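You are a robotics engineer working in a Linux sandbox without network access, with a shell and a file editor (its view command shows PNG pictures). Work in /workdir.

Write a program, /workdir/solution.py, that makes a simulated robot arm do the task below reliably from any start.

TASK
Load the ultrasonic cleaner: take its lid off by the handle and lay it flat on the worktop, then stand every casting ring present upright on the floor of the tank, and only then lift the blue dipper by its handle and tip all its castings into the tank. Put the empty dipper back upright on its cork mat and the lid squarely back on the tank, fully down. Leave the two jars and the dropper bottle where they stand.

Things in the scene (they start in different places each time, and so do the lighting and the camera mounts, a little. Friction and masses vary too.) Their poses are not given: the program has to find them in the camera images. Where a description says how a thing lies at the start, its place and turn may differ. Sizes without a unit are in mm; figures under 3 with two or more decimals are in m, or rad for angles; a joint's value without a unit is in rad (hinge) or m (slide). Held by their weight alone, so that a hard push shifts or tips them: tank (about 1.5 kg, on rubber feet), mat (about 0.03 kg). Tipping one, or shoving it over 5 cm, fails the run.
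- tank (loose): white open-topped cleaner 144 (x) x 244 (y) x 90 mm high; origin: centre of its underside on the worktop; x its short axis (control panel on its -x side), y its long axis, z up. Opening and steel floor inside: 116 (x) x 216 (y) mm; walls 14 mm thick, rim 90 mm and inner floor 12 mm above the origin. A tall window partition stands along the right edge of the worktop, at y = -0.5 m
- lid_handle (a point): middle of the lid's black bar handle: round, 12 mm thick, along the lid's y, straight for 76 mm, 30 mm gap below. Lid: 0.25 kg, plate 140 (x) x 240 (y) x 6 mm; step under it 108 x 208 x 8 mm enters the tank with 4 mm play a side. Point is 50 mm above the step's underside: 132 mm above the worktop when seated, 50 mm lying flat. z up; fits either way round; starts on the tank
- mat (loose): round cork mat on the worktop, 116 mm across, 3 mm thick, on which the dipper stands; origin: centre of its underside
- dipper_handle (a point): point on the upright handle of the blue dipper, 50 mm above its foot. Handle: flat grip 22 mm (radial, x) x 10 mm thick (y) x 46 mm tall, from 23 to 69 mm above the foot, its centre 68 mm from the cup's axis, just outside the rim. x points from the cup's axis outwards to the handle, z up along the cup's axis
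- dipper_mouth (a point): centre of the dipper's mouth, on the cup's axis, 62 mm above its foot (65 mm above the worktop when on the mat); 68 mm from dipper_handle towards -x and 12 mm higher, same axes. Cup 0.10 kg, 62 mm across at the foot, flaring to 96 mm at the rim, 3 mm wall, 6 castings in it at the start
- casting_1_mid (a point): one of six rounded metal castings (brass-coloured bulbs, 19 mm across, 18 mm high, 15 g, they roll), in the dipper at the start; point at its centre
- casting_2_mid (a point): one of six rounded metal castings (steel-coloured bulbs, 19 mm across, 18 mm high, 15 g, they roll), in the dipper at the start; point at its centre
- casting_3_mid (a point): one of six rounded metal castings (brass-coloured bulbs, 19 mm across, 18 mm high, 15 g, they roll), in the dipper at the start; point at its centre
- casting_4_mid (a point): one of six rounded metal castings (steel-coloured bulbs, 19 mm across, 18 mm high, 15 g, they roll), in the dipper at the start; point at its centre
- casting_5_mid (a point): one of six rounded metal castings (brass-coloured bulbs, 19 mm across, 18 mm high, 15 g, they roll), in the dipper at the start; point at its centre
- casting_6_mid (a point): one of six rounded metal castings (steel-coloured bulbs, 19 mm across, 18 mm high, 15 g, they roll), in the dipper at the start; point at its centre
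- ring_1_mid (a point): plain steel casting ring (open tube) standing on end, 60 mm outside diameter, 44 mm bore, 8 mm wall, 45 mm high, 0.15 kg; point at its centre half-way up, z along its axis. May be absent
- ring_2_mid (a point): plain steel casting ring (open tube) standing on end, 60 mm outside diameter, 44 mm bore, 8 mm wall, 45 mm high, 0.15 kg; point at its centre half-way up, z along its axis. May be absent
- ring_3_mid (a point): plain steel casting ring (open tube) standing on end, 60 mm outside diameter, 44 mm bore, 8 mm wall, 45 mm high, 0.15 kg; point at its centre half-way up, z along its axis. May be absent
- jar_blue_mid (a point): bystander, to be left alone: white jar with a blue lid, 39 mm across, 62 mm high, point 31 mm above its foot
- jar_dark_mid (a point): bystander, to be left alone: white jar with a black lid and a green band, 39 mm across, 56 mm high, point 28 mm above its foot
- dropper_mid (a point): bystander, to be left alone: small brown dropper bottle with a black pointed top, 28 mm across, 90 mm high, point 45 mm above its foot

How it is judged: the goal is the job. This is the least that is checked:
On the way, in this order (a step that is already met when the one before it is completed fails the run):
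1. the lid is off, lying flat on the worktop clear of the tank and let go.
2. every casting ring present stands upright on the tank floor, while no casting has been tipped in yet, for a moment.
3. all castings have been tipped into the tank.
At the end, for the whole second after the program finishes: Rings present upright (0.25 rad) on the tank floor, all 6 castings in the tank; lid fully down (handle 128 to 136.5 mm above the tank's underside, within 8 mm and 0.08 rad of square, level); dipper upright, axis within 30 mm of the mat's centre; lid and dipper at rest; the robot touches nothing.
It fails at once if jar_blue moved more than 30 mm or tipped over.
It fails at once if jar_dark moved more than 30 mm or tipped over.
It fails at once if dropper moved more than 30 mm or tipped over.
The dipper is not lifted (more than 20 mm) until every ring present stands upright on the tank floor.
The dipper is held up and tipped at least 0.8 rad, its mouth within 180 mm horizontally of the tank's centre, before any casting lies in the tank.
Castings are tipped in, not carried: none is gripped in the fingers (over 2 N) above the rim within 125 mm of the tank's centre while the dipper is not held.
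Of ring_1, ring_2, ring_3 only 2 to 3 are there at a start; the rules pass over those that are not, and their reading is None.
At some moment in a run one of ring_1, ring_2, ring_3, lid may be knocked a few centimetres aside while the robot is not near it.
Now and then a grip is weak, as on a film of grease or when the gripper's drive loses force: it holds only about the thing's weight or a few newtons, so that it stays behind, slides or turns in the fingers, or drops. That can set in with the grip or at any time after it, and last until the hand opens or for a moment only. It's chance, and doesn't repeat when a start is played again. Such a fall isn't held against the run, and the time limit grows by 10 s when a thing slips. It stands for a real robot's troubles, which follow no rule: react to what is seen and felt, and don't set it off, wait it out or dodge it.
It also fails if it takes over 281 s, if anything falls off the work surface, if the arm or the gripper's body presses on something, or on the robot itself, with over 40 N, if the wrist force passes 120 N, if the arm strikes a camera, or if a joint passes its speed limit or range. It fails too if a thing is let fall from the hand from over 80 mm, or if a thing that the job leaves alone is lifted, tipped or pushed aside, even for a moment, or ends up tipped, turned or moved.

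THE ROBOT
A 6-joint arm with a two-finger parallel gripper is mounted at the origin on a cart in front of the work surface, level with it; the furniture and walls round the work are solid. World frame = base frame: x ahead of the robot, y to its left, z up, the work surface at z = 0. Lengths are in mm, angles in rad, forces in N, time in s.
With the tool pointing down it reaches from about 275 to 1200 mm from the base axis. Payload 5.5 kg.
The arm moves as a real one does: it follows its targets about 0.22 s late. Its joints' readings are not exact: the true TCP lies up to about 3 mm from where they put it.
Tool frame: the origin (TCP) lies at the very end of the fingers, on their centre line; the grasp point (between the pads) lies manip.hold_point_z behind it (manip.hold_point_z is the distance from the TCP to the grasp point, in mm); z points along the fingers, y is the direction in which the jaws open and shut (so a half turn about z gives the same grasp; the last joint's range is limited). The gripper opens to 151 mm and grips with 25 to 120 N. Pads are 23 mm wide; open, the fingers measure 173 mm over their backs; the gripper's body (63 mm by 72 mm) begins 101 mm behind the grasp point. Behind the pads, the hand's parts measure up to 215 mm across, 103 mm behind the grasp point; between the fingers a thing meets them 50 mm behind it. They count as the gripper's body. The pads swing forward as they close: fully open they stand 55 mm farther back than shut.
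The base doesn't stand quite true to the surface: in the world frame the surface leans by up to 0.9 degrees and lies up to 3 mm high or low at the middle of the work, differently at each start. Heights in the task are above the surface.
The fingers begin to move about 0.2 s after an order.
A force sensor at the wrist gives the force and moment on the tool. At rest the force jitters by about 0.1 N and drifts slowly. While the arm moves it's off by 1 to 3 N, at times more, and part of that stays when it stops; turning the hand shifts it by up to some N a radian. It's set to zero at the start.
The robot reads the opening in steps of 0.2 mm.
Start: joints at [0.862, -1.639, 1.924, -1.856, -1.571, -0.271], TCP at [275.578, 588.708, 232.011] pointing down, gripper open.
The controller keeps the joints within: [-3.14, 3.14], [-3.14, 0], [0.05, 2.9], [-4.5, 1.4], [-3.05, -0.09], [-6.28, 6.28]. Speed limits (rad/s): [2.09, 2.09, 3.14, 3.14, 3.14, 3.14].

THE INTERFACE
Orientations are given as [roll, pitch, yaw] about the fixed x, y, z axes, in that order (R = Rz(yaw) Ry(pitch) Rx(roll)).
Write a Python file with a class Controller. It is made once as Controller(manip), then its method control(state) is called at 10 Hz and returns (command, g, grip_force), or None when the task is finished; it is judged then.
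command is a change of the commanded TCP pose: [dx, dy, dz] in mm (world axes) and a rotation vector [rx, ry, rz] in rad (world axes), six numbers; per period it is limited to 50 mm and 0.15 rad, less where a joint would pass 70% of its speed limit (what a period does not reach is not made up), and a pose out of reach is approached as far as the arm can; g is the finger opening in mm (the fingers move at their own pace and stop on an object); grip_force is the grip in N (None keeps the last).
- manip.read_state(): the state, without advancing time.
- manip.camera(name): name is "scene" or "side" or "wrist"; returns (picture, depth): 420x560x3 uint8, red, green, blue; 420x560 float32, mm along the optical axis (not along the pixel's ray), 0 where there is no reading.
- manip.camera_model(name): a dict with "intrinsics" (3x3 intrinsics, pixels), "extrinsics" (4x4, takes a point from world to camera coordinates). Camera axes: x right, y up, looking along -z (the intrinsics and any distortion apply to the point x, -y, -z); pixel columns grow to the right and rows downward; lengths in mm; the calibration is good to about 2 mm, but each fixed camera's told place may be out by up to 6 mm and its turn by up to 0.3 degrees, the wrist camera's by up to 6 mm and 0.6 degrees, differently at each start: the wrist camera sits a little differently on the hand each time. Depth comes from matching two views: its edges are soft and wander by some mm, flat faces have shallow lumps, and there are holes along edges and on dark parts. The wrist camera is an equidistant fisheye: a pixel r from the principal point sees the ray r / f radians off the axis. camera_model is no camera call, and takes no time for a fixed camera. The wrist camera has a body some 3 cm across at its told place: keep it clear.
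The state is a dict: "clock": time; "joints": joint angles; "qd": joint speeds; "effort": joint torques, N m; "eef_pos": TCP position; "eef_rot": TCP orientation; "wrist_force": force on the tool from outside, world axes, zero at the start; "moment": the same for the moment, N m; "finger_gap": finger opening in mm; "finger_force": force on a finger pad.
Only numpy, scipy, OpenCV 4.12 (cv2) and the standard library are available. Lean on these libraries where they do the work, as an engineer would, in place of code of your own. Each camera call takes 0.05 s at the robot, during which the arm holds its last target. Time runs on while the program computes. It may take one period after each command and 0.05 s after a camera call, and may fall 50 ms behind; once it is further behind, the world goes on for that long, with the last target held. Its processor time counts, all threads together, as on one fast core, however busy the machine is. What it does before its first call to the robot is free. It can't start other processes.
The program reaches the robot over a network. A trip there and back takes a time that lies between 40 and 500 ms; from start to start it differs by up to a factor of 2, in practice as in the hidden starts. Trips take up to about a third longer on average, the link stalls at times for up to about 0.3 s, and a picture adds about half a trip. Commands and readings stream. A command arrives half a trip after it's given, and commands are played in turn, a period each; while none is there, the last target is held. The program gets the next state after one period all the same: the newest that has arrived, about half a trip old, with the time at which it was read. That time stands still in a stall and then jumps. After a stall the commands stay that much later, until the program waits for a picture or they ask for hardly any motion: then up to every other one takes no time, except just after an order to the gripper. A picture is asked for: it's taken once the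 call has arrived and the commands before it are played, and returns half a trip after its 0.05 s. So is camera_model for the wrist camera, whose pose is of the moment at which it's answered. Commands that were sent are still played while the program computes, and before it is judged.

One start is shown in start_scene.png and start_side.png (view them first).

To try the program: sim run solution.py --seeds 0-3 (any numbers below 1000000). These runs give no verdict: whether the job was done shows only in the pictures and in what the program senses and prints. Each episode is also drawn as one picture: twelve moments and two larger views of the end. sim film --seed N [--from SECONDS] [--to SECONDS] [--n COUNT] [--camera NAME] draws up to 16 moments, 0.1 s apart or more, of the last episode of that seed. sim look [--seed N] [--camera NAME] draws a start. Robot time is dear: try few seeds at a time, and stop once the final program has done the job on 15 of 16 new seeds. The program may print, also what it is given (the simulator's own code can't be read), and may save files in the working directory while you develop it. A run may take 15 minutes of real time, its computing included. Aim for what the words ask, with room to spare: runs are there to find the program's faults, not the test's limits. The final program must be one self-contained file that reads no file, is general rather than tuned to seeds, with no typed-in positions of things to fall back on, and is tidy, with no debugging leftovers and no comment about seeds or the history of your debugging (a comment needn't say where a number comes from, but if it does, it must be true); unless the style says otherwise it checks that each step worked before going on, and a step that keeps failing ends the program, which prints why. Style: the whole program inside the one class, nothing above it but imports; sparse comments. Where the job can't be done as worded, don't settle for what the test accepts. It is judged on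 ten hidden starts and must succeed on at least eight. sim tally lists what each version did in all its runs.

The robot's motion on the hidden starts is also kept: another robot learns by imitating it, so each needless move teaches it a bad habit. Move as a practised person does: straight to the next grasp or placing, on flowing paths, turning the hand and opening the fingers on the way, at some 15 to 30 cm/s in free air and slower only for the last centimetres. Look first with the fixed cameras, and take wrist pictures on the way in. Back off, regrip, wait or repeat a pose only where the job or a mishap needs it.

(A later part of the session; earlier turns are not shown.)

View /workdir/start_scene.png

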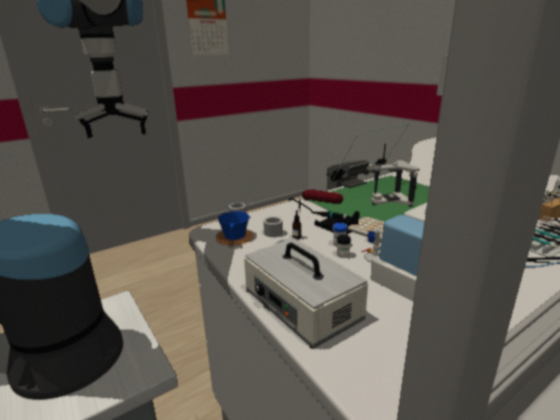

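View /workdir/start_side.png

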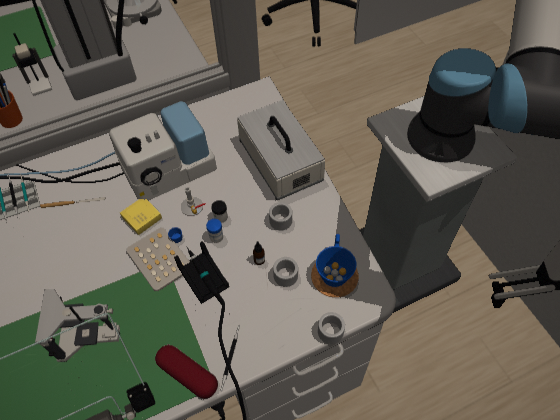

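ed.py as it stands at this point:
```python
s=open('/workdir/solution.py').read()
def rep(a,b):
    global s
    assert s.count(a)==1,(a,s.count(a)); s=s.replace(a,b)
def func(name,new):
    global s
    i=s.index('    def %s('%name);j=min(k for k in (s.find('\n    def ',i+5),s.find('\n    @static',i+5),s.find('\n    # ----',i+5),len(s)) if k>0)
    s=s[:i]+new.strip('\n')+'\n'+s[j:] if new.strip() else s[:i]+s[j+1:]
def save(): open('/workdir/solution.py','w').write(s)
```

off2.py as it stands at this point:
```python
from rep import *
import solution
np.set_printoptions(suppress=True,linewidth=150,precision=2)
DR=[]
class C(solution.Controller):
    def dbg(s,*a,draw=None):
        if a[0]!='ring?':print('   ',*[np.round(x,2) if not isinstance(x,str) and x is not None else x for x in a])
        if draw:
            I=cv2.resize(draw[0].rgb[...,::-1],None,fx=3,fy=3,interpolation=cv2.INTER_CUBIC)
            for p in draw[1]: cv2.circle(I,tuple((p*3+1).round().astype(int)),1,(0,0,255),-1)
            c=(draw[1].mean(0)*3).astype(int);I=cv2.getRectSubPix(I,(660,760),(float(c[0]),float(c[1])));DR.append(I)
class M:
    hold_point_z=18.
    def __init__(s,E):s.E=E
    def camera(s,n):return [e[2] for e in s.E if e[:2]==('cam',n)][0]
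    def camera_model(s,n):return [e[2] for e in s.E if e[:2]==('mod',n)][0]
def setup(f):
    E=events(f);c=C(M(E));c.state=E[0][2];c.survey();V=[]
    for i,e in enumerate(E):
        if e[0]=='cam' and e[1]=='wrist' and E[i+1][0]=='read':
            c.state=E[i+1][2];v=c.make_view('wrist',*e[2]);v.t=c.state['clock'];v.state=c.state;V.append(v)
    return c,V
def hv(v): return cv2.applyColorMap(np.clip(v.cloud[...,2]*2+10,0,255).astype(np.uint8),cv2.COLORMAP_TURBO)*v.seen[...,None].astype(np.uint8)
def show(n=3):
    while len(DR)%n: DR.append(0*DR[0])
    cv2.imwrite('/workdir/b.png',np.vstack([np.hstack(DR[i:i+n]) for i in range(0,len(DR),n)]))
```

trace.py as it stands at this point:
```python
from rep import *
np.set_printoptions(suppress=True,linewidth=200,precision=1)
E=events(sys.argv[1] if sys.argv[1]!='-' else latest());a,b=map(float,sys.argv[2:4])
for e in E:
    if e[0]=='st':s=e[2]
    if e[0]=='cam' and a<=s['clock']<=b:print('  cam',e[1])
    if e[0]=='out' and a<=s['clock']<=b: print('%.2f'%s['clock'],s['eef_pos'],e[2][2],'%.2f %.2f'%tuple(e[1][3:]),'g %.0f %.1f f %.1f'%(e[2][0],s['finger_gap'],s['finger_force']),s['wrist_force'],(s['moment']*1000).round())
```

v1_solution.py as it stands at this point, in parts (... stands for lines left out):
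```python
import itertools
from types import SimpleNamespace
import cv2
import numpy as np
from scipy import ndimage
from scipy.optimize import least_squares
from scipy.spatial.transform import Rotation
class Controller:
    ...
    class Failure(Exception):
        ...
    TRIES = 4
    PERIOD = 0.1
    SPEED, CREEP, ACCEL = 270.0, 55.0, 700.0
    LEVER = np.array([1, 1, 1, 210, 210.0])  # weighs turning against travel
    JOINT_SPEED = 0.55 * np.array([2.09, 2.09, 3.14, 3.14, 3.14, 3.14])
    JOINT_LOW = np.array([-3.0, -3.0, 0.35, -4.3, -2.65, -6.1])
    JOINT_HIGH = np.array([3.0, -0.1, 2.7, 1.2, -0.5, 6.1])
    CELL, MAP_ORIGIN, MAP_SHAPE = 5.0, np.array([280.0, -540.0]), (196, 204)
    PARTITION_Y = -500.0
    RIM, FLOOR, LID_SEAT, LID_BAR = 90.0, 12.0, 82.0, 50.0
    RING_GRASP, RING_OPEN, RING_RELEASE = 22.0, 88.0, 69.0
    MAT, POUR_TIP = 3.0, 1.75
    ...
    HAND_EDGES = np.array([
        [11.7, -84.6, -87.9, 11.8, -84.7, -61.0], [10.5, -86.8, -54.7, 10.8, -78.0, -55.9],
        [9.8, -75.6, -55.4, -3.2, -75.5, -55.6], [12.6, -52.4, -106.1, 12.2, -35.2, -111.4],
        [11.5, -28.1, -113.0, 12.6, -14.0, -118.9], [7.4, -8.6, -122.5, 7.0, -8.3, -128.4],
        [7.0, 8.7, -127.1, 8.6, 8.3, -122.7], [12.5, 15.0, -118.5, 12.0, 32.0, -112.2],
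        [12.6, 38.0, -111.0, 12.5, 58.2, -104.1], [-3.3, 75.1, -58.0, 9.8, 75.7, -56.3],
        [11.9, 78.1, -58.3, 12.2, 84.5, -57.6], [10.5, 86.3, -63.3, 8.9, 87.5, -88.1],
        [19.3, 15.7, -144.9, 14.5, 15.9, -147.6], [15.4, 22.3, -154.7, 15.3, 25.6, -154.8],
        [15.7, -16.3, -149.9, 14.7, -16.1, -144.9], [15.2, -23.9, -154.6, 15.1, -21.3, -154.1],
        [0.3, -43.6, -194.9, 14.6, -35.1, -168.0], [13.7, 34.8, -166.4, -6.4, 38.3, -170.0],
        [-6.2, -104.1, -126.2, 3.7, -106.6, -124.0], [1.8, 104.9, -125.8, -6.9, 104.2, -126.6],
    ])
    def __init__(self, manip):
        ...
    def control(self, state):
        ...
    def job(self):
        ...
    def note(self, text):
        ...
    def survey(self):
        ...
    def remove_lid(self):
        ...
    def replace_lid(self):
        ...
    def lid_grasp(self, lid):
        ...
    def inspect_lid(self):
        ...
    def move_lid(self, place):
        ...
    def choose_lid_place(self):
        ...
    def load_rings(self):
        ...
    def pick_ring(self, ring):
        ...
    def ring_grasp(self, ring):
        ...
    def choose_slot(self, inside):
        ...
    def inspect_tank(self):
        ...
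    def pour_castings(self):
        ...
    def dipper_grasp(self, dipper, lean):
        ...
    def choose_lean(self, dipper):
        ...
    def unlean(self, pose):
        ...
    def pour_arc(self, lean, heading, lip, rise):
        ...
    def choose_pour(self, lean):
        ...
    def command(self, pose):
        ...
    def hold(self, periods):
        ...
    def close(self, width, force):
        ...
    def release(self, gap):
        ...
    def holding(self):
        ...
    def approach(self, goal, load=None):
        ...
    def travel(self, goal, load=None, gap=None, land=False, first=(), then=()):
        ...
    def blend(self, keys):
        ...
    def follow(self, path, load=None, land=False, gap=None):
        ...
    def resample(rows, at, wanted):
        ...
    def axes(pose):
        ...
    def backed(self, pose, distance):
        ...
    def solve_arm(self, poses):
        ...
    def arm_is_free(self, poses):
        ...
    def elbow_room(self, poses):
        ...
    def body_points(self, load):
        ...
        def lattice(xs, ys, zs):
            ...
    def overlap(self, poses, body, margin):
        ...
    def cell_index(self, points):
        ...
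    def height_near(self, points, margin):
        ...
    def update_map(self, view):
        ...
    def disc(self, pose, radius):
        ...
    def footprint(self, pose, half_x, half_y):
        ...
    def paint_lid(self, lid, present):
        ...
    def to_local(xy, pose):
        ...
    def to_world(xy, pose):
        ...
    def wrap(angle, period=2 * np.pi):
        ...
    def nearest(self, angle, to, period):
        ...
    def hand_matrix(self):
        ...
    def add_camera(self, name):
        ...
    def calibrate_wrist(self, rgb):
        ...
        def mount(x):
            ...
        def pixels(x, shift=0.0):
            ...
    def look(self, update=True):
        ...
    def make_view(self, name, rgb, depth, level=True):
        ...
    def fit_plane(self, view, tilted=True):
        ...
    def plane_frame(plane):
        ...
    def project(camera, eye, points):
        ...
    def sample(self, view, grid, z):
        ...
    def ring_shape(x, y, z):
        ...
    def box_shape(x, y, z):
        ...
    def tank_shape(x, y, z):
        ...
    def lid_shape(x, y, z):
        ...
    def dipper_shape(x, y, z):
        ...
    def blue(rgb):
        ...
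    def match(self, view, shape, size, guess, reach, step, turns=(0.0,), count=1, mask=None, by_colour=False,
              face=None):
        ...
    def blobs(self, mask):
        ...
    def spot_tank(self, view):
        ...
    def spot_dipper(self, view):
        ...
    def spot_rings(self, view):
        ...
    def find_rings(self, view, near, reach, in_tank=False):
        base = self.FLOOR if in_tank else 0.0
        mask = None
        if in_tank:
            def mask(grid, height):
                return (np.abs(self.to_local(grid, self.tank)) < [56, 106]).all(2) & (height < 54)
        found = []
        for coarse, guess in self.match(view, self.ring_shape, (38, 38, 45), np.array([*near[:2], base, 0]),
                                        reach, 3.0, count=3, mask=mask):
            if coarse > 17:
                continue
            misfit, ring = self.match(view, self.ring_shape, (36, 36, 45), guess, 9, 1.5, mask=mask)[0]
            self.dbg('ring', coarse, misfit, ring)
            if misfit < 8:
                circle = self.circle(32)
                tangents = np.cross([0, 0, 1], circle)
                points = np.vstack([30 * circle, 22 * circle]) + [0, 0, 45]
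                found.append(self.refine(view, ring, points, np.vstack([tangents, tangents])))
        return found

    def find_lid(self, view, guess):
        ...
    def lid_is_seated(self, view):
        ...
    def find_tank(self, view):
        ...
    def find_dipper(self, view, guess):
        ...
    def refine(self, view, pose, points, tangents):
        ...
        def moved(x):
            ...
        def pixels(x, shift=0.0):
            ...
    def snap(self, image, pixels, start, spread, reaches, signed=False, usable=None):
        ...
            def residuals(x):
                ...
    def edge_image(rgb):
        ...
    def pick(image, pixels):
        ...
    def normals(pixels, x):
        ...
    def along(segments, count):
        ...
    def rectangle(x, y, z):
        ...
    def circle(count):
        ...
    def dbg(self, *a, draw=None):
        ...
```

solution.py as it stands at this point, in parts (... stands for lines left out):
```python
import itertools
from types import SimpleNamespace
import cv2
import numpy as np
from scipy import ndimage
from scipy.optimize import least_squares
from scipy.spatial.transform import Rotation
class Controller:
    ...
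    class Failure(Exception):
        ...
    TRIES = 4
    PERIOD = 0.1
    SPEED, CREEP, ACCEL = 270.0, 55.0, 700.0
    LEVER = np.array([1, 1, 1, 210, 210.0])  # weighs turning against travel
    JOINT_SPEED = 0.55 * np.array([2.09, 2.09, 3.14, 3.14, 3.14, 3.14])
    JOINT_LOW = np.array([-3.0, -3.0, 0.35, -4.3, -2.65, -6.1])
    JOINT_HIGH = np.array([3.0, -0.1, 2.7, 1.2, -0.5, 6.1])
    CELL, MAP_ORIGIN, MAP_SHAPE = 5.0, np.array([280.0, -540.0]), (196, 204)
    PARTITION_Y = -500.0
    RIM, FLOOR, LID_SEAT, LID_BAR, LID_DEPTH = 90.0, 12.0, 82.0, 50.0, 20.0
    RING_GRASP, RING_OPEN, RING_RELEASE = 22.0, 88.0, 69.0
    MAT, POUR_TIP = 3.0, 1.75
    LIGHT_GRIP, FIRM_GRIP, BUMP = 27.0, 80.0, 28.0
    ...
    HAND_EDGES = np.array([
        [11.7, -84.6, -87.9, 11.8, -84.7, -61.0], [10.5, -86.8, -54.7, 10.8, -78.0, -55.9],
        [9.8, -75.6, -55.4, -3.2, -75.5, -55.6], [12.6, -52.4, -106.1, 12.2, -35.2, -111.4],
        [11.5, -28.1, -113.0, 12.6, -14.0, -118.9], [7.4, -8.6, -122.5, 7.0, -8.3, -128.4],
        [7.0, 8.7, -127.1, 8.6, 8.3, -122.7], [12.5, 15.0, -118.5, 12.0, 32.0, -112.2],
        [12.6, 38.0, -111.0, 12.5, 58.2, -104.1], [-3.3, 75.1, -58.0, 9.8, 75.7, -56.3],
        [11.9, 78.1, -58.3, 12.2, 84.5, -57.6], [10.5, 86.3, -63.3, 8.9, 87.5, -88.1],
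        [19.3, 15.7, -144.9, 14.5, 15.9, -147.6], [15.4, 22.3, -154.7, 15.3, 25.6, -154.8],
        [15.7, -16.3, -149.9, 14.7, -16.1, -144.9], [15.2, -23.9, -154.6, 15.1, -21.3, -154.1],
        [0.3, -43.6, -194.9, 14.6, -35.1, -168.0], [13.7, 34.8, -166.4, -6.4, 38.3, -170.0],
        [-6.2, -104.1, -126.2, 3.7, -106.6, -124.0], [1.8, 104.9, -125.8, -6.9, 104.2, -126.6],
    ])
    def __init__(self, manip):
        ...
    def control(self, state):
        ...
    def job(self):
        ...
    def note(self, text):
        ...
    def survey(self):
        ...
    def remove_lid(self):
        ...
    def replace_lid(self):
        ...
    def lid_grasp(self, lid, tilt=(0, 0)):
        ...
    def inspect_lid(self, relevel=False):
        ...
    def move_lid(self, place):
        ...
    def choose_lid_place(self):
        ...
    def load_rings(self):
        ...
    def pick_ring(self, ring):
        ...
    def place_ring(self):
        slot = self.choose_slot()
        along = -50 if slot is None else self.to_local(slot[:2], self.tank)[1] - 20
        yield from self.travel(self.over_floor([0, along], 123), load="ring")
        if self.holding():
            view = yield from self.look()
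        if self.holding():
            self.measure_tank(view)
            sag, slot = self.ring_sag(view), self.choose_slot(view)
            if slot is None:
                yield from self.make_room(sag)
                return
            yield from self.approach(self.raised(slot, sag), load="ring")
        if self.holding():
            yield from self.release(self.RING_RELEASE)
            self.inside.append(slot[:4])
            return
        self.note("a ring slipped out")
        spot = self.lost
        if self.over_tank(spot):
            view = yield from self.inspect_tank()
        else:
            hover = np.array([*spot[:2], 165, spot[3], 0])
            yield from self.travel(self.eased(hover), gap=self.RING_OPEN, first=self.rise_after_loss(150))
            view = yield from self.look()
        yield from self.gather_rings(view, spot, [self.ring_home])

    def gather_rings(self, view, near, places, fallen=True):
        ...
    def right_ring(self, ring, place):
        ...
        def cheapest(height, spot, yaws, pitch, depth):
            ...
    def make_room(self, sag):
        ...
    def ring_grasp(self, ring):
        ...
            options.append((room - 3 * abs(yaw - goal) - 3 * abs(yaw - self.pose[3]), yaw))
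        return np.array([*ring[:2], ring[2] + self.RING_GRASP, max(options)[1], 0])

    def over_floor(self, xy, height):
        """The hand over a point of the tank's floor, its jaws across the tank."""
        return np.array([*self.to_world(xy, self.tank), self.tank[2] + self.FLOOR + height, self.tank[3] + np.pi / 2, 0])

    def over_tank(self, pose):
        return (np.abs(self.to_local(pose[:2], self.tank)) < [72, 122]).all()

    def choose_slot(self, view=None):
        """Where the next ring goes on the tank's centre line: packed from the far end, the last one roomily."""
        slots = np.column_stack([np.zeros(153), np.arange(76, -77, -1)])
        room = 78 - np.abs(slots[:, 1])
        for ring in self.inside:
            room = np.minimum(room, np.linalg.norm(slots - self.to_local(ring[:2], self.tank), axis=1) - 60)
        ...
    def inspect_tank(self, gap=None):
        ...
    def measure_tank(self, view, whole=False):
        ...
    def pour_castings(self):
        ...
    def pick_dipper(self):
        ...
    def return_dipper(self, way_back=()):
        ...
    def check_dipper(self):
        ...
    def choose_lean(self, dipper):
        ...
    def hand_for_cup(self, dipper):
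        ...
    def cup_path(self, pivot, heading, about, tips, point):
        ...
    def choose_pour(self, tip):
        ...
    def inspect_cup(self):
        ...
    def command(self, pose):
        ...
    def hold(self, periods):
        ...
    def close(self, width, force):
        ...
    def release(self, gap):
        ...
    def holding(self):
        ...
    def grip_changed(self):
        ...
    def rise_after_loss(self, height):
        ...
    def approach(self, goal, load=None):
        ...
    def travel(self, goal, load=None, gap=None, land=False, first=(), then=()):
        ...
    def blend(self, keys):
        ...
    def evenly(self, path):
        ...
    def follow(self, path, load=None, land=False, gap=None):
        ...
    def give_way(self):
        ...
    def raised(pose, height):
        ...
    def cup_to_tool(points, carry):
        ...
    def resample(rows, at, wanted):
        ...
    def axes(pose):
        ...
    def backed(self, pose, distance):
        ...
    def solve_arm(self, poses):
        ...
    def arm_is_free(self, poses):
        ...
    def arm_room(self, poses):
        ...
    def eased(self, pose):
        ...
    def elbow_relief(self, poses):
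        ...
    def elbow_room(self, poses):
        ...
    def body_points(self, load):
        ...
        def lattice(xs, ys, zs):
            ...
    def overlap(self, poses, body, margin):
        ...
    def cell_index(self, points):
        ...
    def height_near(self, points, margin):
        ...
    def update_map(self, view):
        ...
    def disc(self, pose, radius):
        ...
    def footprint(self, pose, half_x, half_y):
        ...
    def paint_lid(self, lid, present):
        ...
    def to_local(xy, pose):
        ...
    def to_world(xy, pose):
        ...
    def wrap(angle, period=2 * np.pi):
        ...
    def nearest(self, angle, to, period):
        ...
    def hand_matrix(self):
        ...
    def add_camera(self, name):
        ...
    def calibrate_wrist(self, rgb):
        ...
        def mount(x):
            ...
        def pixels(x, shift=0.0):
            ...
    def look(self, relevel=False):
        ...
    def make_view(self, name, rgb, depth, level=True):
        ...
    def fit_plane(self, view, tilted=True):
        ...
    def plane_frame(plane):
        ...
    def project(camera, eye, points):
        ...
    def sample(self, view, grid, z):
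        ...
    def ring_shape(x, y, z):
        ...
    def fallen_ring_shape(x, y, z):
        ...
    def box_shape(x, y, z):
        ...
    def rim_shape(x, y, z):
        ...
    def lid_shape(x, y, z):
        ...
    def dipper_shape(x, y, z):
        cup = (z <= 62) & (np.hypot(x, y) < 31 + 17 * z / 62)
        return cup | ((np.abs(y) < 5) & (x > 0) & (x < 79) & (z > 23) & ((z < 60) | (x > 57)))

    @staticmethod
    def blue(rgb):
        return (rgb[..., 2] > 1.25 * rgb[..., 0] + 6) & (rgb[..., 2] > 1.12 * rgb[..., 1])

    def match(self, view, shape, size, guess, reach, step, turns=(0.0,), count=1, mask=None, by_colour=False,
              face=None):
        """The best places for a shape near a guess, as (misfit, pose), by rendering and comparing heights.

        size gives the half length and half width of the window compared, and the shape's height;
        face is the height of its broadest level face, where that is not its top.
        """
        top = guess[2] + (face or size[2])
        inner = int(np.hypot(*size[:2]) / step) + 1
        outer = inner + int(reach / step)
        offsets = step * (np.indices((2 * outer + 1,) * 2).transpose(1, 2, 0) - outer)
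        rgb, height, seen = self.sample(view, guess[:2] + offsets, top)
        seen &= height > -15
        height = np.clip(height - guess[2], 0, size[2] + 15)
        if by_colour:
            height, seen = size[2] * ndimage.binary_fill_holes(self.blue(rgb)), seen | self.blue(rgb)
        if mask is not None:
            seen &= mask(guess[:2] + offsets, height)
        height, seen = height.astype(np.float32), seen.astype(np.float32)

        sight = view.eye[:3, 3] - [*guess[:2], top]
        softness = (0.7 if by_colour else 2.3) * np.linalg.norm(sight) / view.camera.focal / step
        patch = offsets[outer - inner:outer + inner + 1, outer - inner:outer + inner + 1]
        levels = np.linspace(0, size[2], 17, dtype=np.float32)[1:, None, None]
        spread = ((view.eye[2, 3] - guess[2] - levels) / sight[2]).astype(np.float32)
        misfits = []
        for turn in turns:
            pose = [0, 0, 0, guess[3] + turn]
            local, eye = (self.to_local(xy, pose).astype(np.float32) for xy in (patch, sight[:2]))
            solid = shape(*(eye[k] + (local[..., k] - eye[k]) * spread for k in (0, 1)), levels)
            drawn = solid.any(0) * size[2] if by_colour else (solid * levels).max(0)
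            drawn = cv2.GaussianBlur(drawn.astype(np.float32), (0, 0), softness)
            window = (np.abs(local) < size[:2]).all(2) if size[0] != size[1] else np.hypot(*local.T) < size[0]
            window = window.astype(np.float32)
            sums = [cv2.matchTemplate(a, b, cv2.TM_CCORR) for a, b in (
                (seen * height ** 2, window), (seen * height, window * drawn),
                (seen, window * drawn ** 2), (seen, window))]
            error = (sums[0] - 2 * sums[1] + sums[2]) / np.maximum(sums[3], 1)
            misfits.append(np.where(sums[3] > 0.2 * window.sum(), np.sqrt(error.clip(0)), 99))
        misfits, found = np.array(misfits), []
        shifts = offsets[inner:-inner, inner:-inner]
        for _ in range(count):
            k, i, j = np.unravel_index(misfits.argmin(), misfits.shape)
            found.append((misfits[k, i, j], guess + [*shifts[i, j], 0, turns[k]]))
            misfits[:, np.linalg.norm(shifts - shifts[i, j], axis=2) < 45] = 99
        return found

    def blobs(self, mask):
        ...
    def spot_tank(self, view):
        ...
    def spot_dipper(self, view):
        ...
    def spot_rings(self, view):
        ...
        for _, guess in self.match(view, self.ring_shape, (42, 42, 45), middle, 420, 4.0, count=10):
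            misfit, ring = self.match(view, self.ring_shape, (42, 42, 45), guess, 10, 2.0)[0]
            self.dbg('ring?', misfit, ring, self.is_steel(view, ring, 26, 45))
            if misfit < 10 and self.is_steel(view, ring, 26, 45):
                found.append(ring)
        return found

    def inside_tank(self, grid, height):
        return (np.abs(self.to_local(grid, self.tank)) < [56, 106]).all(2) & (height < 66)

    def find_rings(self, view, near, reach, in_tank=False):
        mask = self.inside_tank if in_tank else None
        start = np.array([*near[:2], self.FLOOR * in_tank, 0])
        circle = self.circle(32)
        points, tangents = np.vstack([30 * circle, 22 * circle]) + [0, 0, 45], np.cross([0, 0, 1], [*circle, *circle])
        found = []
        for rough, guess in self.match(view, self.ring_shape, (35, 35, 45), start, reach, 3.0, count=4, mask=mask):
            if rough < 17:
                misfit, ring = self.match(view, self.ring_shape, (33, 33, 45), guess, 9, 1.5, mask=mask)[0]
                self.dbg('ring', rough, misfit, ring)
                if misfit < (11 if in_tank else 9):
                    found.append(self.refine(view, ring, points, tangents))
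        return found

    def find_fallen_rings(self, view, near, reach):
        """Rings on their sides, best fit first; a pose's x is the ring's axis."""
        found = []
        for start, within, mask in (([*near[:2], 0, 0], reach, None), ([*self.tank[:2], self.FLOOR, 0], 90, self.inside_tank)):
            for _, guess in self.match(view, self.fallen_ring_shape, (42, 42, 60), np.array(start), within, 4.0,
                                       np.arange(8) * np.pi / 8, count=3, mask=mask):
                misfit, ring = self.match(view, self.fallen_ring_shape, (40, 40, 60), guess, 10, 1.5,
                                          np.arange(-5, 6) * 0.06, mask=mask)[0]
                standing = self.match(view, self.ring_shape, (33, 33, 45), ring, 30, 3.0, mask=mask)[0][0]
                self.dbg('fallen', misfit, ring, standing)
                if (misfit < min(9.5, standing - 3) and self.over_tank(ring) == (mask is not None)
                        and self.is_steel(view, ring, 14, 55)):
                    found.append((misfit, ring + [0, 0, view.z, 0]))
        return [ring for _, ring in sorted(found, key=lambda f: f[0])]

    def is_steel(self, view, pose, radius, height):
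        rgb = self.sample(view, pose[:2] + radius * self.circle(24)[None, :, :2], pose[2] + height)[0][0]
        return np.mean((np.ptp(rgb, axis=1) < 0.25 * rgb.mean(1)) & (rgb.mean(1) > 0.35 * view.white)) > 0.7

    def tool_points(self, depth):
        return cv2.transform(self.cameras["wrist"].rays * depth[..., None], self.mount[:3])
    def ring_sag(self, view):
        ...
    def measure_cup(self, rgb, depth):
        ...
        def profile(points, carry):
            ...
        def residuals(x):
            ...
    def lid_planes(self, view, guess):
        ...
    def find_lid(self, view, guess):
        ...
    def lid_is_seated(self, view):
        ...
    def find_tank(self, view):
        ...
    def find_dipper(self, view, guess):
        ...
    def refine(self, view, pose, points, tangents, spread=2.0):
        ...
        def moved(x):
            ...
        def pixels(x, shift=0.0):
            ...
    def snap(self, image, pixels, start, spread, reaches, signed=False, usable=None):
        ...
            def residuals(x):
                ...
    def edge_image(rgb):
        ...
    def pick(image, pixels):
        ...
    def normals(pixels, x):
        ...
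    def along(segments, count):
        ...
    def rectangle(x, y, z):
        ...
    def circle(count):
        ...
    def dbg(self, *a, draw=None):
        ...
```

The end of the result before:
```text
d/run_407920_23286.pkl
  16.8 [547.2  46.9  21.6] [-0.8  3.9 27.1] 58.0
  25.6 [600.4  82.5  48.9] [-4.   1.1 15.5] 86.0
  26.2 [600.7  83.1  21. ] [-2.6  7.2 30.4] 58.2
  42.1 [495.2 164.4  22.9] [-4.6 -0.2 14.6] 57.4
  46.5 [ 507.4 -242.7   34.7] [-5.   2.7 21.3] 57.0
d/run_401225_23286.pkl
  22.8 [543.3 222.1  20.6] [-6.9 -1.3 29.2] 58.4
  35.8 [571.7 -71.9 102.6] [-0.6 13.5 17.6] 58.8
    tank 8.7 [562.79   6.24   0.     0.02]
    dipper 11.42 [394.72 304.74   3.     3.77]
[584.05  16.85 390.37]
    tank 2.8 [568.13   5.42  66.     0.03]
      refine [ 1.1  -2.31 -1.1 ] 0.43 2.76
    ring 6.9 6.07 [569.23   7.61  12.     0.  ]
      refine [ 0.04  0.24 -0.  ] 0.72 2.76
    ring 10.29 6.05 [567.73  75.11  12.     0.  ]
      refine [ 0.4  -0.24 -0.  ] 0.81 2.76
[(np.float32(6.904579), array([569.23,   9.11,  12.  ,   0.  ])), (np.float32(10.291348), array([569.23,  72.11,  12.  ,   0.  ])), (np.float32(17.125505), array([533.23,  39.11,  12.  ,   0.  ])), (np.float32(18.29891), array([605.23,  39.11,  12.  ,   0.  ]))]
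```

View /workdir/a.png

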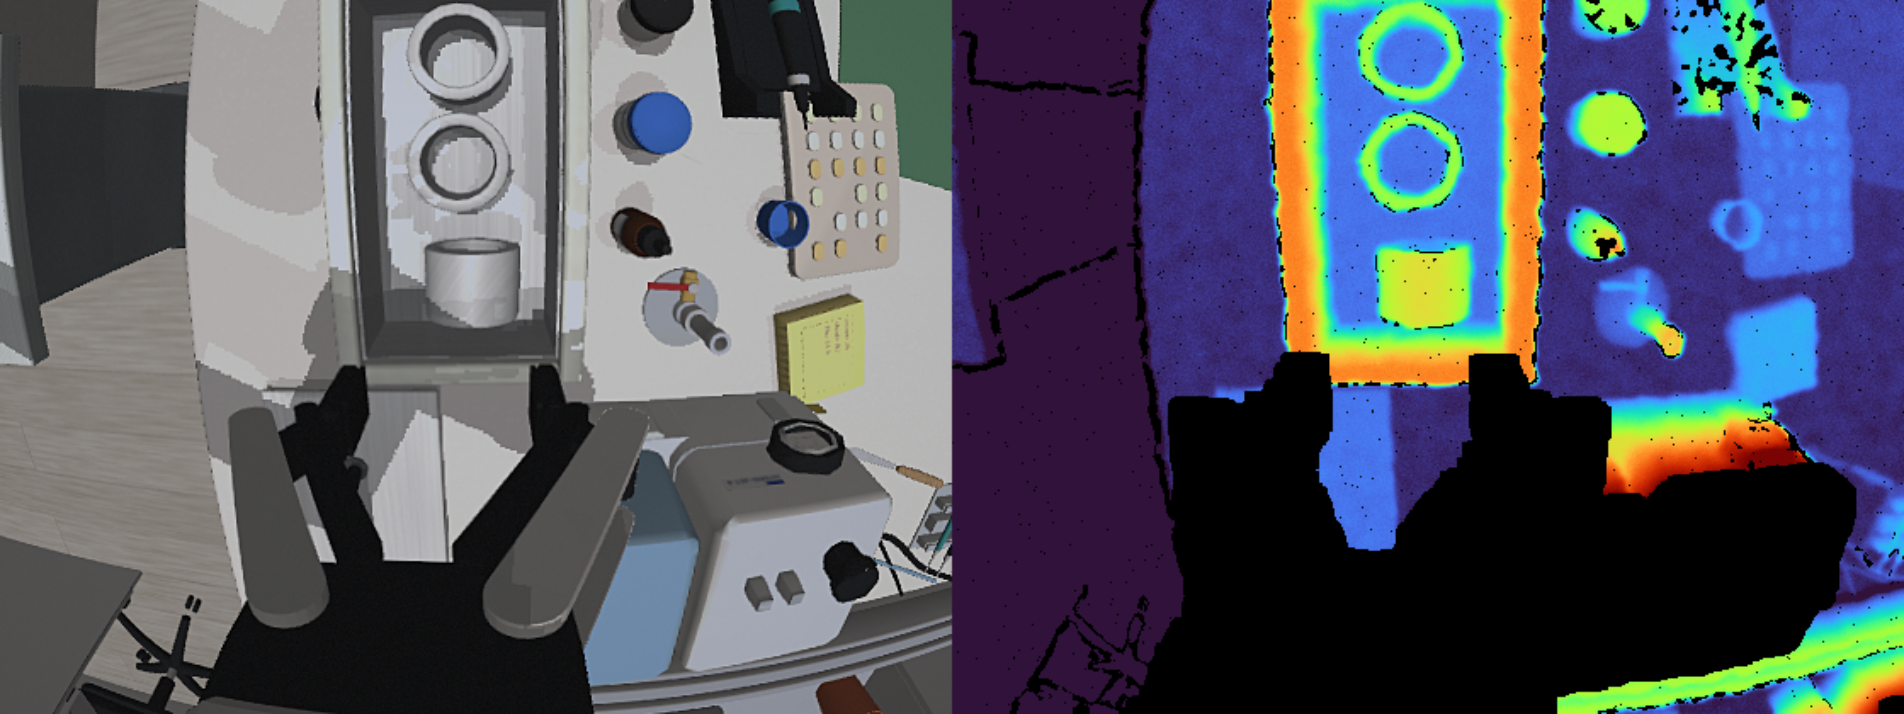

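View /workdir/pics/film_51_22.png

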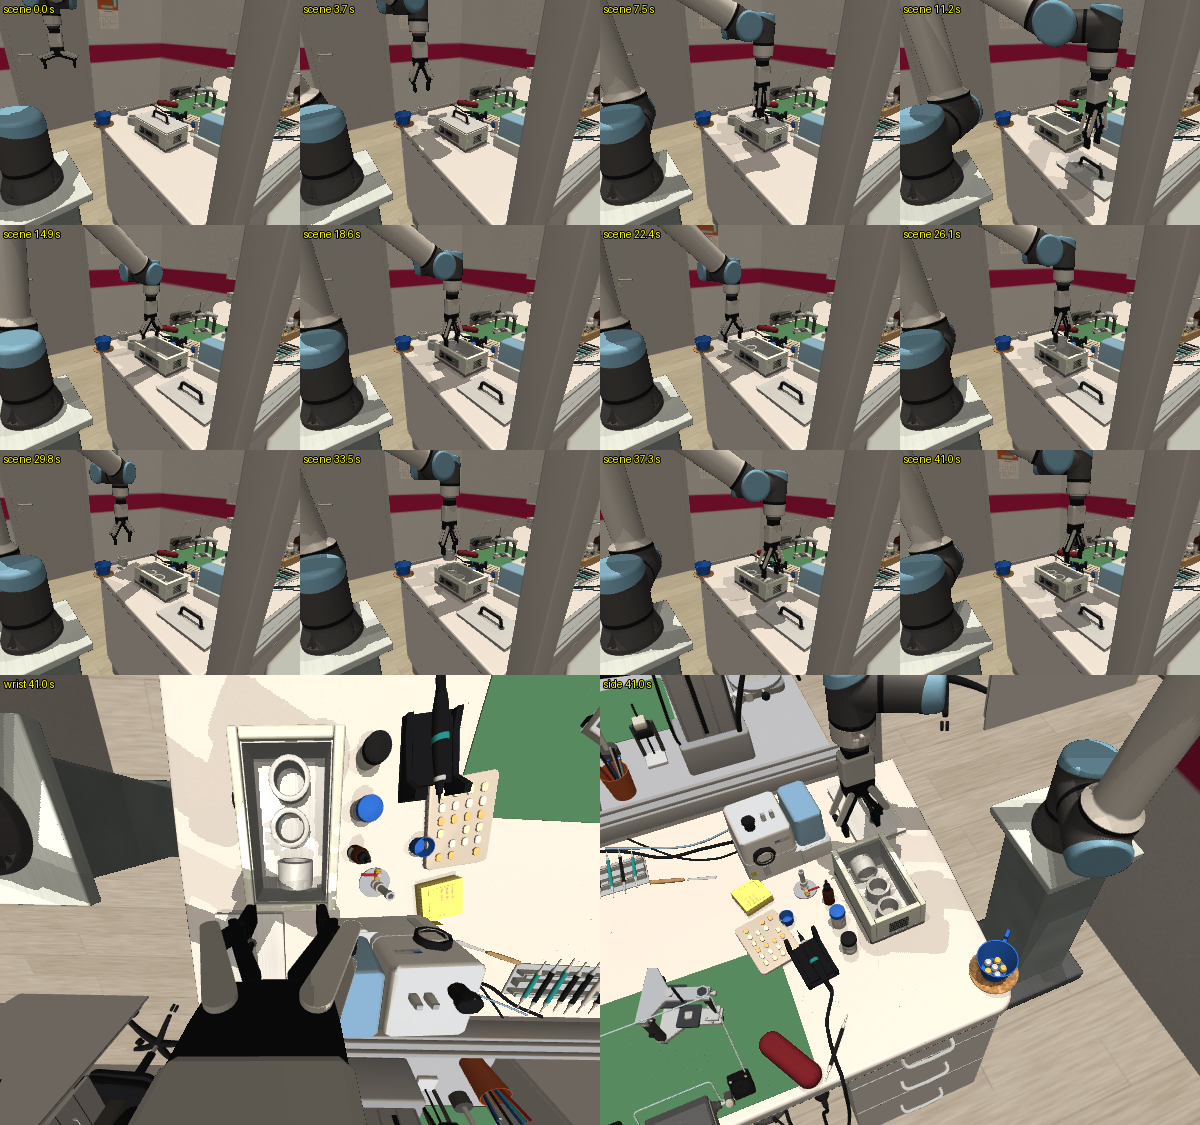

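```bash
cd /workdir && export OMP_NUM_THREADS=1 OPENBLAS_NUM_THREADS=1; python3 - <<'E'
from ed import *
rep('''        along = -50 if slot is None else self.to_local(slot[:2], self.tank)[1] - 20
''','''        along = -50 if slot is None else max(self.to_local(slot[:2], self.tank)[1] - 20, -64)
''')
rep('''        shifts = offsets[inner:-inner, inner:-inner]
''','''        shifts = offsets[inner:-inner, inner:-inner]
        if mask is not None:
            misfits[:, ~mask(guess[:2] + shifts, 0, 18)] = 99
''')
func('inside_tank','''
    def inside_tank(self, grid, height, margin=2):
        return (np.abs(self.to_local(grid, self.tank)) + margin < [58, 108]).all(2) & (height < 66)
''')
rep('min(9.5, standing - 3)','min(8.5, standing - 3)')
save()
E
python3 - <<'E'
from off2 import *
c,V=setup('d/run_401225_23286.pkl');v=V[-1];c.tank=np.array([568.13,5.42,0,.02]);c.state=v.state
c.measure_tank(v,True)
print(c.find_fallen_rings(v,c.tank,200))
E
python3 trace.py d/run_407920_23286.pkl 23 31 | head -90
```

```text
    tank 8.7 [562.79   6.24   0.     0.02]
    dipper 11.42 [394.72 304.74   3.     3.77]
    tank 2.8 [568.13   5.42  66.     0.03]
      refine [ 1.1  -2.31 -1.1 ] 0.43 2.76
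    ring 6.9 6.07 [569.23   7.61  12.     0.  ]
      refine [ 0.04  0.24 -0.  ] 0.72 2.76
    ring 10.29 6.05 [567.73  75.11  12.     0.  ]
      refine [ 0.4  -0.24 -0.  ] 0.81 2.76
    fallen 20.44 [ 421.73 -167.89    0.      1.51] 27.46
    fallen 11.95 [ 488.23 -151.39    0.      2.54] 18.36
    fallen 8.86 [685.23 126.61   0.     0.3 ] 22.72
    fallen 16.02 [577.23 -64.89  12.     1.57] 22.63
    fallen 27.39 [562.73  92.61  12.     1.78] 7.48
    fallen 28.36 [569.23  39.11  12.     1.57] 7.92
[]
23.25 [547.4  43.  165.7] [549.1  44.2 164.3] 2.23 0.02 g 88 87.9 f 0.0 [-0.  -0.1 -0.1] [-41.  -6. -19.]
23.33 [547.4  42.9 165.7] [551.2  45.7 161.9] 2.30 0.06 g 88 87.9 f 0.0 [-0.1 -0.   0.1] [-45.  12.  -1.]
23.43 [547.5  43.1 165.6] [554.1  47.8 158.4] 2.41 0.10 g 88 87.9 f 0.0 [-0.2  0.1  0.1] [-20.   9.  -5.]
23.54 [548.2  43.6 165. ] [557.3  50.2 154.5] 2.52 0.15 g 88 87.9 f 0.0 [-0.4  0.5  0.2] [-43.  51. -13.]
23.63 [549.3  44.5 163.8] [560.6  52.6 150.6] 2.64 0.19 g 88 87.9 f 0.0 [-0.6  0.1  0.5] [-94.  45.  -9.]
23.73 [551.2  45.9 161.7] [563.8  54.9 146.7] 2.75 0.24 g 88 87.9 f 0.0 [-0.   0.2  0.9] [-178.  -51.   -3.]
23.83 [553.7  47.6 158.8] [567.1  57.3 142.8] 2.87 0.29 g 88 87.9 f 0.0 [-0.5 -0.5  0.6] [-246. -150.   -0.]
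23.94 [556.8  49.8 155.2] [570.3  59.7 138.8] 2.98 0.34 g 88 87.9 f 0.0 [-0.8 -1.3  0.1] [-332. -325.    8.]
24.05 [560.2  52.2 151.2] [573.6  62.1 134.8] 3.09 0.39 g 88 87.9 f 0.0 [-0.3 -1.1 -0. ] [-375. -510.   13.]
24.14 [563.2  54.2 147.7] [576.8  64.4 130.7] 3.21 0.44 g 88 87.9 f 0.0 [0.5 0.3 0.7] [-387. -666.   -6.]
24.24 [566.3  56.5 143.8] [580.   66.8 126.6] 3.32 0.48 g 86 87.9 f 0.0 [-0.2 -0.7  0.6] [-334. -844.    7.]
24.34 [569.5  58.8 139.8] [583.3  69.2 122.5] 3.44 0.53 g 86 87.9 f 0.0 [-0.9 -0.8  0.2] [ -256. -1008.     4.]
24.45 [572.8  61.3 135.5] [586.5  71.6 118.3] 3.55 0.58 g 86 87.9 f 0.0 [-0.1 -0.4 -0.1] [ -123. -1205.     5.]
24.54 [575.4  63.3 131.9] [589.8  73.9 114.1] 3.67 0.63 g 86 87.9 f 0.0 [ 0.2 -1.1  1.1] [  -30. -1300.    14.]
24.65 [578.6  65.7 127.6] [593.   76.3 109.9] 3.78 0.68 g 86 86.0 f 0.0 [ 0.9 -0.9 -0.2] [  137. -1429.    29.]
24.75 [581.6  68.  123.4] [596.   78.5 105.1] 3.89 0.72 g 86 86.0 f 0.0 [ 0.  -0.2 -0.6] [  350. -1549.    22.]
24.84 [584.3  70.  119.5] [598.1  80.2  96.3] 3.96 0.75 g 86 86.0 f 0.0 [-0.   0.7  0. ] [  538. -1610.    18.]
24.95 [587.6  72.5 114.9] [599.6  81.4  83.1] 4.01 0.77 g 86 86.0 f 0.0 [ 0.7  1.3 -0.6] [  829. -1641.    19.]
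25.05 [590.7  74.7 110.3] [600.4  82.3  65.1] 4.04 0.78 g 86 86.0 f 0.0 [-0.3  0.9 -0.5] [ 1091. -1640.    -6.]
25.06 [591.   74.9 109.9] [600.6  82.7  46.7] 4.05 0.79 g 86 86.0 f 0.0 [-0.4  0.7  0. ] [ 1126. -1602.   -10.]
25.25 [596.3  78.9  96.2] [600.6  82.9  35. ] 4.05 0.79 g 86 86.0 f 0.0 [ 0.3  0.9 -1.4] [ 1639. -1576.   -73.]
25.35 [597.9  80.4  88.1] [600.6  83.   28.9] 4.05 0.79 g 86 86.0 f 0.0 [-1.2 -0.1  0.1] [ 1570. -1406.   -45.]
25.44 [599.4  81.3  78. ] [600.7  83.1  23.5] 4.05 0.79 g 86 86.0 f 0.0 [-0.3  0.3  0.1] [ 1642. -1386.   -39.]
25.52 [600.1  82.   66.1] [600.7  83.1  20.2] 4.05 0.79 g 86 86.0 f 0.0 [-0.8  0.5  0.2] [ 1742. -1412.   -35.]
25.65 [600.4  82.5  48.9] [600.7  83.1  20.2] 4.05 0.79 g 0 86.0 f 5.9 [-4.   1.1 15.5] [-1960.  1487.  -928.]
25.75 [601.5  82.6  40. ] [600.7  83.1  20.2] 4.05 0.79 g 0 86.0 f 0.0 [ 0.6 -0.3 -0.6] [ 1856. -1504.    -2.]
25.85 [600.6  83.   30.9] [600.7  83.1  20.2] 4.05 0.79 g 0 86.0 f 0.0 [-0.4 -0.  -0.6] [ 1782. -1422.   -46.]
25.95 [600.5  83.   25.5] [600.7  83.1  20.2] 4.05 0.79 g 0 86.0 f 1.0 [-0.6  0.4  2. ] [ 1214. -1103.   -72.]
26.04 [601.   82.9  23.4] [600.7  83.1  20.2] 4.05 0.79 g 0 85.4 f 0.6 [-1.5 -4.8  7.6] [ -21. -533.  316.]
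26.14 [600.7  83.1  21.4] [600.7  83.1  20.2] 4.05 0.79 g 0 70.5 f 0.0 [-0.6 -0.1 -0.3] [ 1718. -1372.   -12.]
26.23 [600.7  83.1  21. ] [600.7  83.1  23.5] 4.05 0.79 g 0 58.2 f 58.8 [-2.6  7.2 30.4] [-2606.  4095. -1587.]
26.35 [600.9  83.1  21.2] [600.6  83.   29.9] 4.05 0.79 g 0 58.0 f 62.7 [-3.2  2.7 16.8] [-1039.  2178. -1051.]
26.37 [601.   83.1  21.2] [600.6  82.8  42.3] 4.05 0.79 g 0 58.0 f 62.7 [-3.3  2.7 16.9] [-1068.  2227. -1096.]
26.55 [601.   83.1  21.1] [600.6  82.4  61.4] 4.04 0.78 g 0 58.6 f 51.7 [-0.1 -0.7 -0.6] [ 1795. -1578.   109.]
26.65 [600.7  83.1  21.7] [600.7  82.2  77.4] 4.03 0.76 g 0 60.3 f 10.9 [-0.2 -0.2 -0.9] [ 1867. -1560.    32.]
26.75 [600.7  83.   24.2] [601.   82.1  87.5] 3.99 0.73 g 0 57.4 f 65.0 [ 0.3 -0.3 -1.5] [ 2024. -1738.    75.]
26.84 [600.4  82.9  29.1] [601.6  82.1  92.4] 3.94 0.67 g 0 57.4 f 65.0 [-0.3 -0.1 -2.6] [ 2152. -1708.   -17.]
26.95 [600.4  82.8  40.1] [602.3  82.3  92.3] 3.87 0.59 g 0 57.4 f 65.0 [-0.7 -0.1 -2.9] [ 2161. -1706.   -32.]
27.05 [600.6  82.7  54.3] [603.2  82.5  91.2] 3.78 0.49 g 0 57.4 f 65.0 [-0.2  1.2 -2.3] [ 2099. -1651.   -41.]
27.14 [600.9  82.5  67.2] [604.1  82.6  90. ] 3.70 0.40 g 0 57.4 f 65.0 [-0.4  1.1 -2.1] [ 2012. -1615.   -30.]
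27.25 [601.   82.4  79.3] [605.   82.8  88.8] 3.61 0.31 g 0 57.4 f 65.0 [ 0.4  1.2 -2. ] [ 1901. -1612.   -58.]
27.35 [600.9  82.2  85.9] [605.9  83.   87.5] 3.52 0.21 g 0 57.4 f 65.0 [-0.3  1.3 -1.5] [ 1737. -1619.   -47.]
27.45 [601.   82.1  88.6] [606.8  83.2  86.1] 3.44 0.12 g 0 57.4 f 65.0 [-0.5  0.6 -2. ] [ 1461. -1616.    -4.]
27.54 [601.3  82.1  89.1] [607.6  83.4  84.6] 3.35 0.02 g 0 57.4 f 65.0 [ 0.3  0.3 -1.4] [ 1166. -1535.    20.]
27.65 [602.1  82.2  88.5] [608.5  83.6  83. ] 3.27 -0.07 g 0 57.4 f 65.0 [-0.4 -0.6 -1.6] [  817. -1379.    22.]
27.74 [603.   82.4  87.6] [609.4  83.8  81.3] 3.18 -0.17 g 0 57.4 f 65.0 [ 0.3  0.7 -0.9] [  556. -1182.    27.]
27.85 [604.4  82.6  86.3] [610.3  84.   79.4] 3.09 -0.26 g 0 57.4 f 65.0 [-0.5 -0.7 -1.3] [ 281. -903.   22.]
27.95 [605.8  82.8  84.9] [611.2  84.2  77.5] 3.01 -0.36 g 0 57.4 f 65.0 [ 0.3  0.1 -1.2] [ 103. -584.    2.]
28.04 [607.2  83.   83.6] [612.1  84.4  75.5] 2.92 -0.45 g 0 57.4 f 65.0 [-0.  -1.4 -1.2] [ -22. -292.    0.]
28.15 [608.8  83.2  81.8] [613.   84.6  73.5] 2.84 -0.54 g 0 57.4 f 65.0 [-0.6 -1.2 -1.3] [-112.   99.    7.]
28.24 [610.2  83.3  80. ] [613.8  84.8  71.5] 2.75 -0.64 g 0 57.4 f 65.0 [ 0.8 -0.6 -1. ] [-138.  428.   -6.]
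28.34 [611.6  83.4  77.8] [614.5  85.   66. ] 2.69 -0.70 g 0 57.4 f 65.0 [-0.3 -1.  -0.3] [-93. 812.  -5.]
28.45 [613.2  83.5  75.1] [614.9  85.3  55.8] 2.65 -0.75 g 0 57.4 f 65.0 [ 0.1 -0.2 -1.2] [  19. 1162.  -18.]
28.53 [614.4  83.6  72.8] [615.2  85.6  41.2] 2.63 -0.78 g 0 57.4 f 65.0 [ 0.1  0.4 -1. ] [ 177. 1402.  -17.]
28.65 [615.8  83.7  69.6] [615.3  85.8  29.7] 2.62 -0.78 g 0 57.4 f 65.0 [-0.2 -0.3 -1.3] [ 460. 1745.   -1.]
28.74 [616.6  83.8  67. ] [615.3  85.9  23.6] 2.62 -0.79 g 0 57.4 f 65.0 [-0.2  0.8 -0.8] [ 702. 1960.   11.]
28.84 [617.   84.2  62.8] [615.4  86.   18.1] 2.62 -0.79 g 0 57.4 f 65.0 [-0.3  0.8 -0.9] [ 940. 2097.   48.]
28.95 [617.   84.8  54.8] [615.4  86.1  14.8] 2.62 -0.79 g 0 57.4 f 65.0 [-0.4  0.7 -1.4] [1127. 2198.   70.]
29.05 [616.7  85.3  44.8] [615.4  86.1  14.8] 2.62 -0.79 g 0 57.4 f 65.0 [ 0.4 -0.1 -1.7] [1276. 2338.   68.]
29.14 [616.2  85.7  36. ] [615.4  86.1  14.8] 2.62 -0.79 g 80 57.4 f 65.0 [-0.2  0.4 -2. ] [1335. 2377.   56.]
29.23 [615.8  85.8  29.3] [615.4  86.1  14.8] 2.62 -0.79 g 80 57.4 f 65.0 [-0.3 -0.3 -1.3] [1327. 2348.   27.]
29.34 [615.4  86.   22.1] [615.4  86.1  14.8] 2.62 -0.79 g 80 57.4 f 65.0 [ 0.2  0.3 -1.8] [1322. 2365.   41.]
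29.45 [615.3  86.   17.9] [615.4  86.1  14.8] 2.62 -0.79 g 80 57.4 f 65.0 [ 0.1  0.1 -1.5] [1307. 2360.   25.]
29.54 [615.3  86.   16.2] [615.4  86.   16.5] 2.62 -0.77 g 80 65.1 f 0.0 [-0.   0.5  0.3] [1084. 1946.   36.]
29.64 [615.3  86.   15.4] [615.7  86.   21.5] 2.63 -0.74 g 80 79.5 f 0.0 [-0.2  0.1  0.1] [1089. 1959.   42.]
29.75 [615.4  86.   15. ] [616.1  85.9  29.9] 2.65 -0.68 g 80 80.1 f 0.0 [-0.3  0.2 -0.1] [1102. 1975.   25.]
29.85 [615.3  86.   15.2] [616.6  85.8  40.3] 2.67 -0.61 g 80 80.1 f 0.0 [-0.5  0.4 -0.6] [1143. 2022.   44.]
29.95 [615.4  86.   16.6] [617.1  85.7  51.2] 2.70 -0.53 g 80 80.1 f 0.0 [-1.1  0.  -0.8] [1142. 2061.   31.]
30.04 [616.   86.   19.8] [617.7  85.6  62.7] 2.72 -0.45 g 88 80.1 f 0.0 [-0.6  0.1 -1.1] [1105. 2032.   37.]
30.15 [617.3  85.9  26.1] [618.3  85.5  75. ] 2.75 -0.37 g 88 80.1 f 0.0 [-1.3  0.4 -0.3] [1002. 1901.   26.]
30.24 [618.8  85.8  33.3] [618.9  85.3  88.1] 2.77 -0.28 g 88 80.1 f 0.0 [-0.3  0.8 -0.4] [ 888. 1751.   24.]
30.35 [620.2  85.5  43.5] [619.6  85.2 101.8] 2.80 -0.18 g 88 80.1 f 0.0 [-0.7 -0.1 -0.3] [ 743. 1572.    1.]
30.45 [621.2  85.3  53.9] [620.2  85.1 113.5] 2.83 -0.10 g 88 87.6 f 0.0 [-0.4 -0.3 -0.5] [ 619. 1397.    4.]
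30.53 [621.9  85.1  63.4] [620.6  85.  121.9] 2.85 -0.05 g 88 87.9 f 0.0 [-0.6  0.7 -0.7] [ 495. 1231.    8.]
30.63 [622.5  84.9  75.7] [620.8  85.  126.8] 2.86 -0.01 g 88 87.9 f 0.0 [-0.9 -0.2 -0.1] [ 365. 1002.   11.]
30.63 [622.5  84.9  75.7] [620.9  84.9 128.5] 2.86 0.00 g 88 87.9 f 0.0 [-0.9 -0.2 -0.1] [ 365. 1002.   11.]
30.63 [622.5  84.9  75.7] [620.9  84.9 128.5] 2.86 0.00 g 88 87.9 f 0.0 [-0.9 -0.2 -0.1] [ 365. 1002.   11.]
30.94 [622.7  84.5 112.5] [620.9  84.9 128.5] 2.86 0.00 g 88 87.9 f 0.0 [ 0.7 -0.8  1.5] [-10. 107.   4.]
```

```bash
cd /workdir && export OMP_NUM_THREADS=1 OPENBLAS_NUM_THREADS=1; python3 - <<'E'
from ed import *
rep('''count=1, mask=None, by_colour=False,
              face=None):''','''count=1, in_tank=False, by_colour=False,
              face=None):''')
rep('''        seen &= height > -15
''','''        seen &= height > -15
        if in_tank:
            depth = (view.eye[2, 3] - height[..., None]) / (view.eye[2, 3] - top)
            seen &= self.inside_tank(view.eye[:2, 3] + depth * (guess[:2] + offsets - view.eye[:2, 3]), 6)
''')
rep('''        if mask is not None:
            seen &= mask(guess[:2] + offsets, height)
''','')
rep('''        if mask is not None:
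            misfits[:, ~mask(guess[:2] + shifts, 0, 18)] = 99
''','''        if in_tank:
            misfits[:, ~self.inside_tank(guess[:2] + shifts, 18)] = 99
''')
func('inside_tank','''
    def inside_tank(self, xy, margin):
        return (np.abs(self.to_local(xy, self.tank)) + margin < [58, 108]).all(-1)
''')
func('over_tank','''
    def over_tank(self, pose):
        return self.inside_tank(pose[:2], -14)
''')
rep('''        mask = self.inside_tank if in_tank else None
''','')
rep('3.0, count=4, mask=mask):','3.0, count=4, in_tank=in_tank):')
rep('guess, 9, 1.5, mask=mask)','guess, 9, 1.5, in_tank=in_tank)')
func('find_fallen_rings','''
    def find_fallen_rings(self, view, near, reach):
        """Rings on their sides, best fit first; a pose's x is the ring's axis."""
        found = []
        for start, within, in_tank in (([*near[:2], 0, 0], reach, False), ([*self.tank[:2], self.FLOOR, 0], 90, True)):
            for _, guess in self.match(view, self.fallen_ring_shape, (42, 42, 60), np.array(start), within, 4.0,
                                       np.arange(8) * np.pi / 8, count=3, in_tank=in_tank):
                misfit, ring = self.match(view, self.fallen_ring_shape, (32, 38, 60), guess, 10, 1.5,
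                                          np.arange(-5, 6) * 0.06, in_tank=in_tank)[0]
                standing = self.match(view, self.ring_shape, (33, 33, 45), ring, 30, 3.0, in_tank=in_tank)[0][0]
                self.dbg('fallen', misfit, ring, standing,self.is_steel(view, ring, 14, 55))
                if (misfit < min(13 if in_tank else 8, standing - 3) and self.over_tank(ring) == in_tank
                        and self.is_steel(view, ring, 14, 55)):
                    found.append((misfit, ring + [0, 0, view.z, 0]))
        return [ring for _, ring in sorted(found, key=lambda f: f[0])]
''')
save()
E
python3 - <<'E'
from off2 import *
c,V=setup('d/run_401225_23286.pkl');v=V[-1];c.tank=np.array([568.13,5.42,0,.02]);c.state=v.state
c.measure_tank(v,True)
print(c.find_fallen_rings(v,c.tank,200))
s=c.make_view('side',*[e[2] for e in events('d/run_401225_23286.pkl') if e[:2]==('cam','side')][-1]);print(c.find_fallen_rings(s,c.tank,350))
c,V=setup('d/run_407920_23286.pkl');v=[v for v in V if abs(v.t-22.6)<.2][0];c.state=v.state
print(c.find_fallen_rings(v,np.array([547,43,0,0]),200))
for f,t in (('d/run_407920_23286.pkl',(36,45,48.3)),('d/run_401225_23286.pkl',(34.8,)),('d/run_412923_23286.pkl',(28.4,31.7))):
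  c,V=setup(f)
  for v in V:
    if min(abs(v.t-np.array(t)))<.2: c.state=v.state;c.measure_tank(v,True)
E
```

```text
    tank 8.7 [562.79   6.24   0.     0.02]
    dipper 11.42 [394.72 304.74   3.     3.77]
    tank 2.8 [568.13   5.42  66.     0.03]
      refine [ 1.1  -2.31 -1.1 ] 0.43 2.76
    ring 6.9 6.07 [569.23   7.61  12.     0.  ]
      refine [ 0.04  0.24 -0.  ] 0.72 2.76
    ring 9.5 5.67 [567.73  75.11  12.     0.  ]
      refine [ 0.4  -0.24 -0.  ] 0.81 2.76
    ring 16.61 17.15 [531.73  40.61  12.     0.  ]
Traceback (most recent call last):
numpy._core._exceptions._UFuncOutputCastingError: Cannot cast ufunc 'multiply' output from dtype('float64') to dtype('bool') with casting rule 'same_kind'

During handling of the above exception, another exception occurred:

Traceback (most recent call last):
  File "<stdin>", line 4, in <module>
  File "/workdir/solution.py", line 1139, in find_fallen_rings
    self.dbg('fallen', misfit, ring, standing,self.is_steel(view, ring, 14, 55))
    ~~~~~~~~^^^^^^^^^^^^^^^^^^^^^^^^^^^^^^^^^^^^^^^^^^^^^^^^^^^^^^^^^^^^^^^^^^^^
  File "/workdir/off2.py", line 7, in dbg
    if a[0]!='ring?':print('   ',*[np.round(x,2) if not isinstance(x,str) and x is not None else x for x in a])
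                                   ~~~~~~~~^^^^^
numpy._core._exceptions._UFuncOutputCastingError: Cannot cast ufunc 'multiply' output from dtype('float64') to dtype('bool') with casting rule 'same_kind'
```

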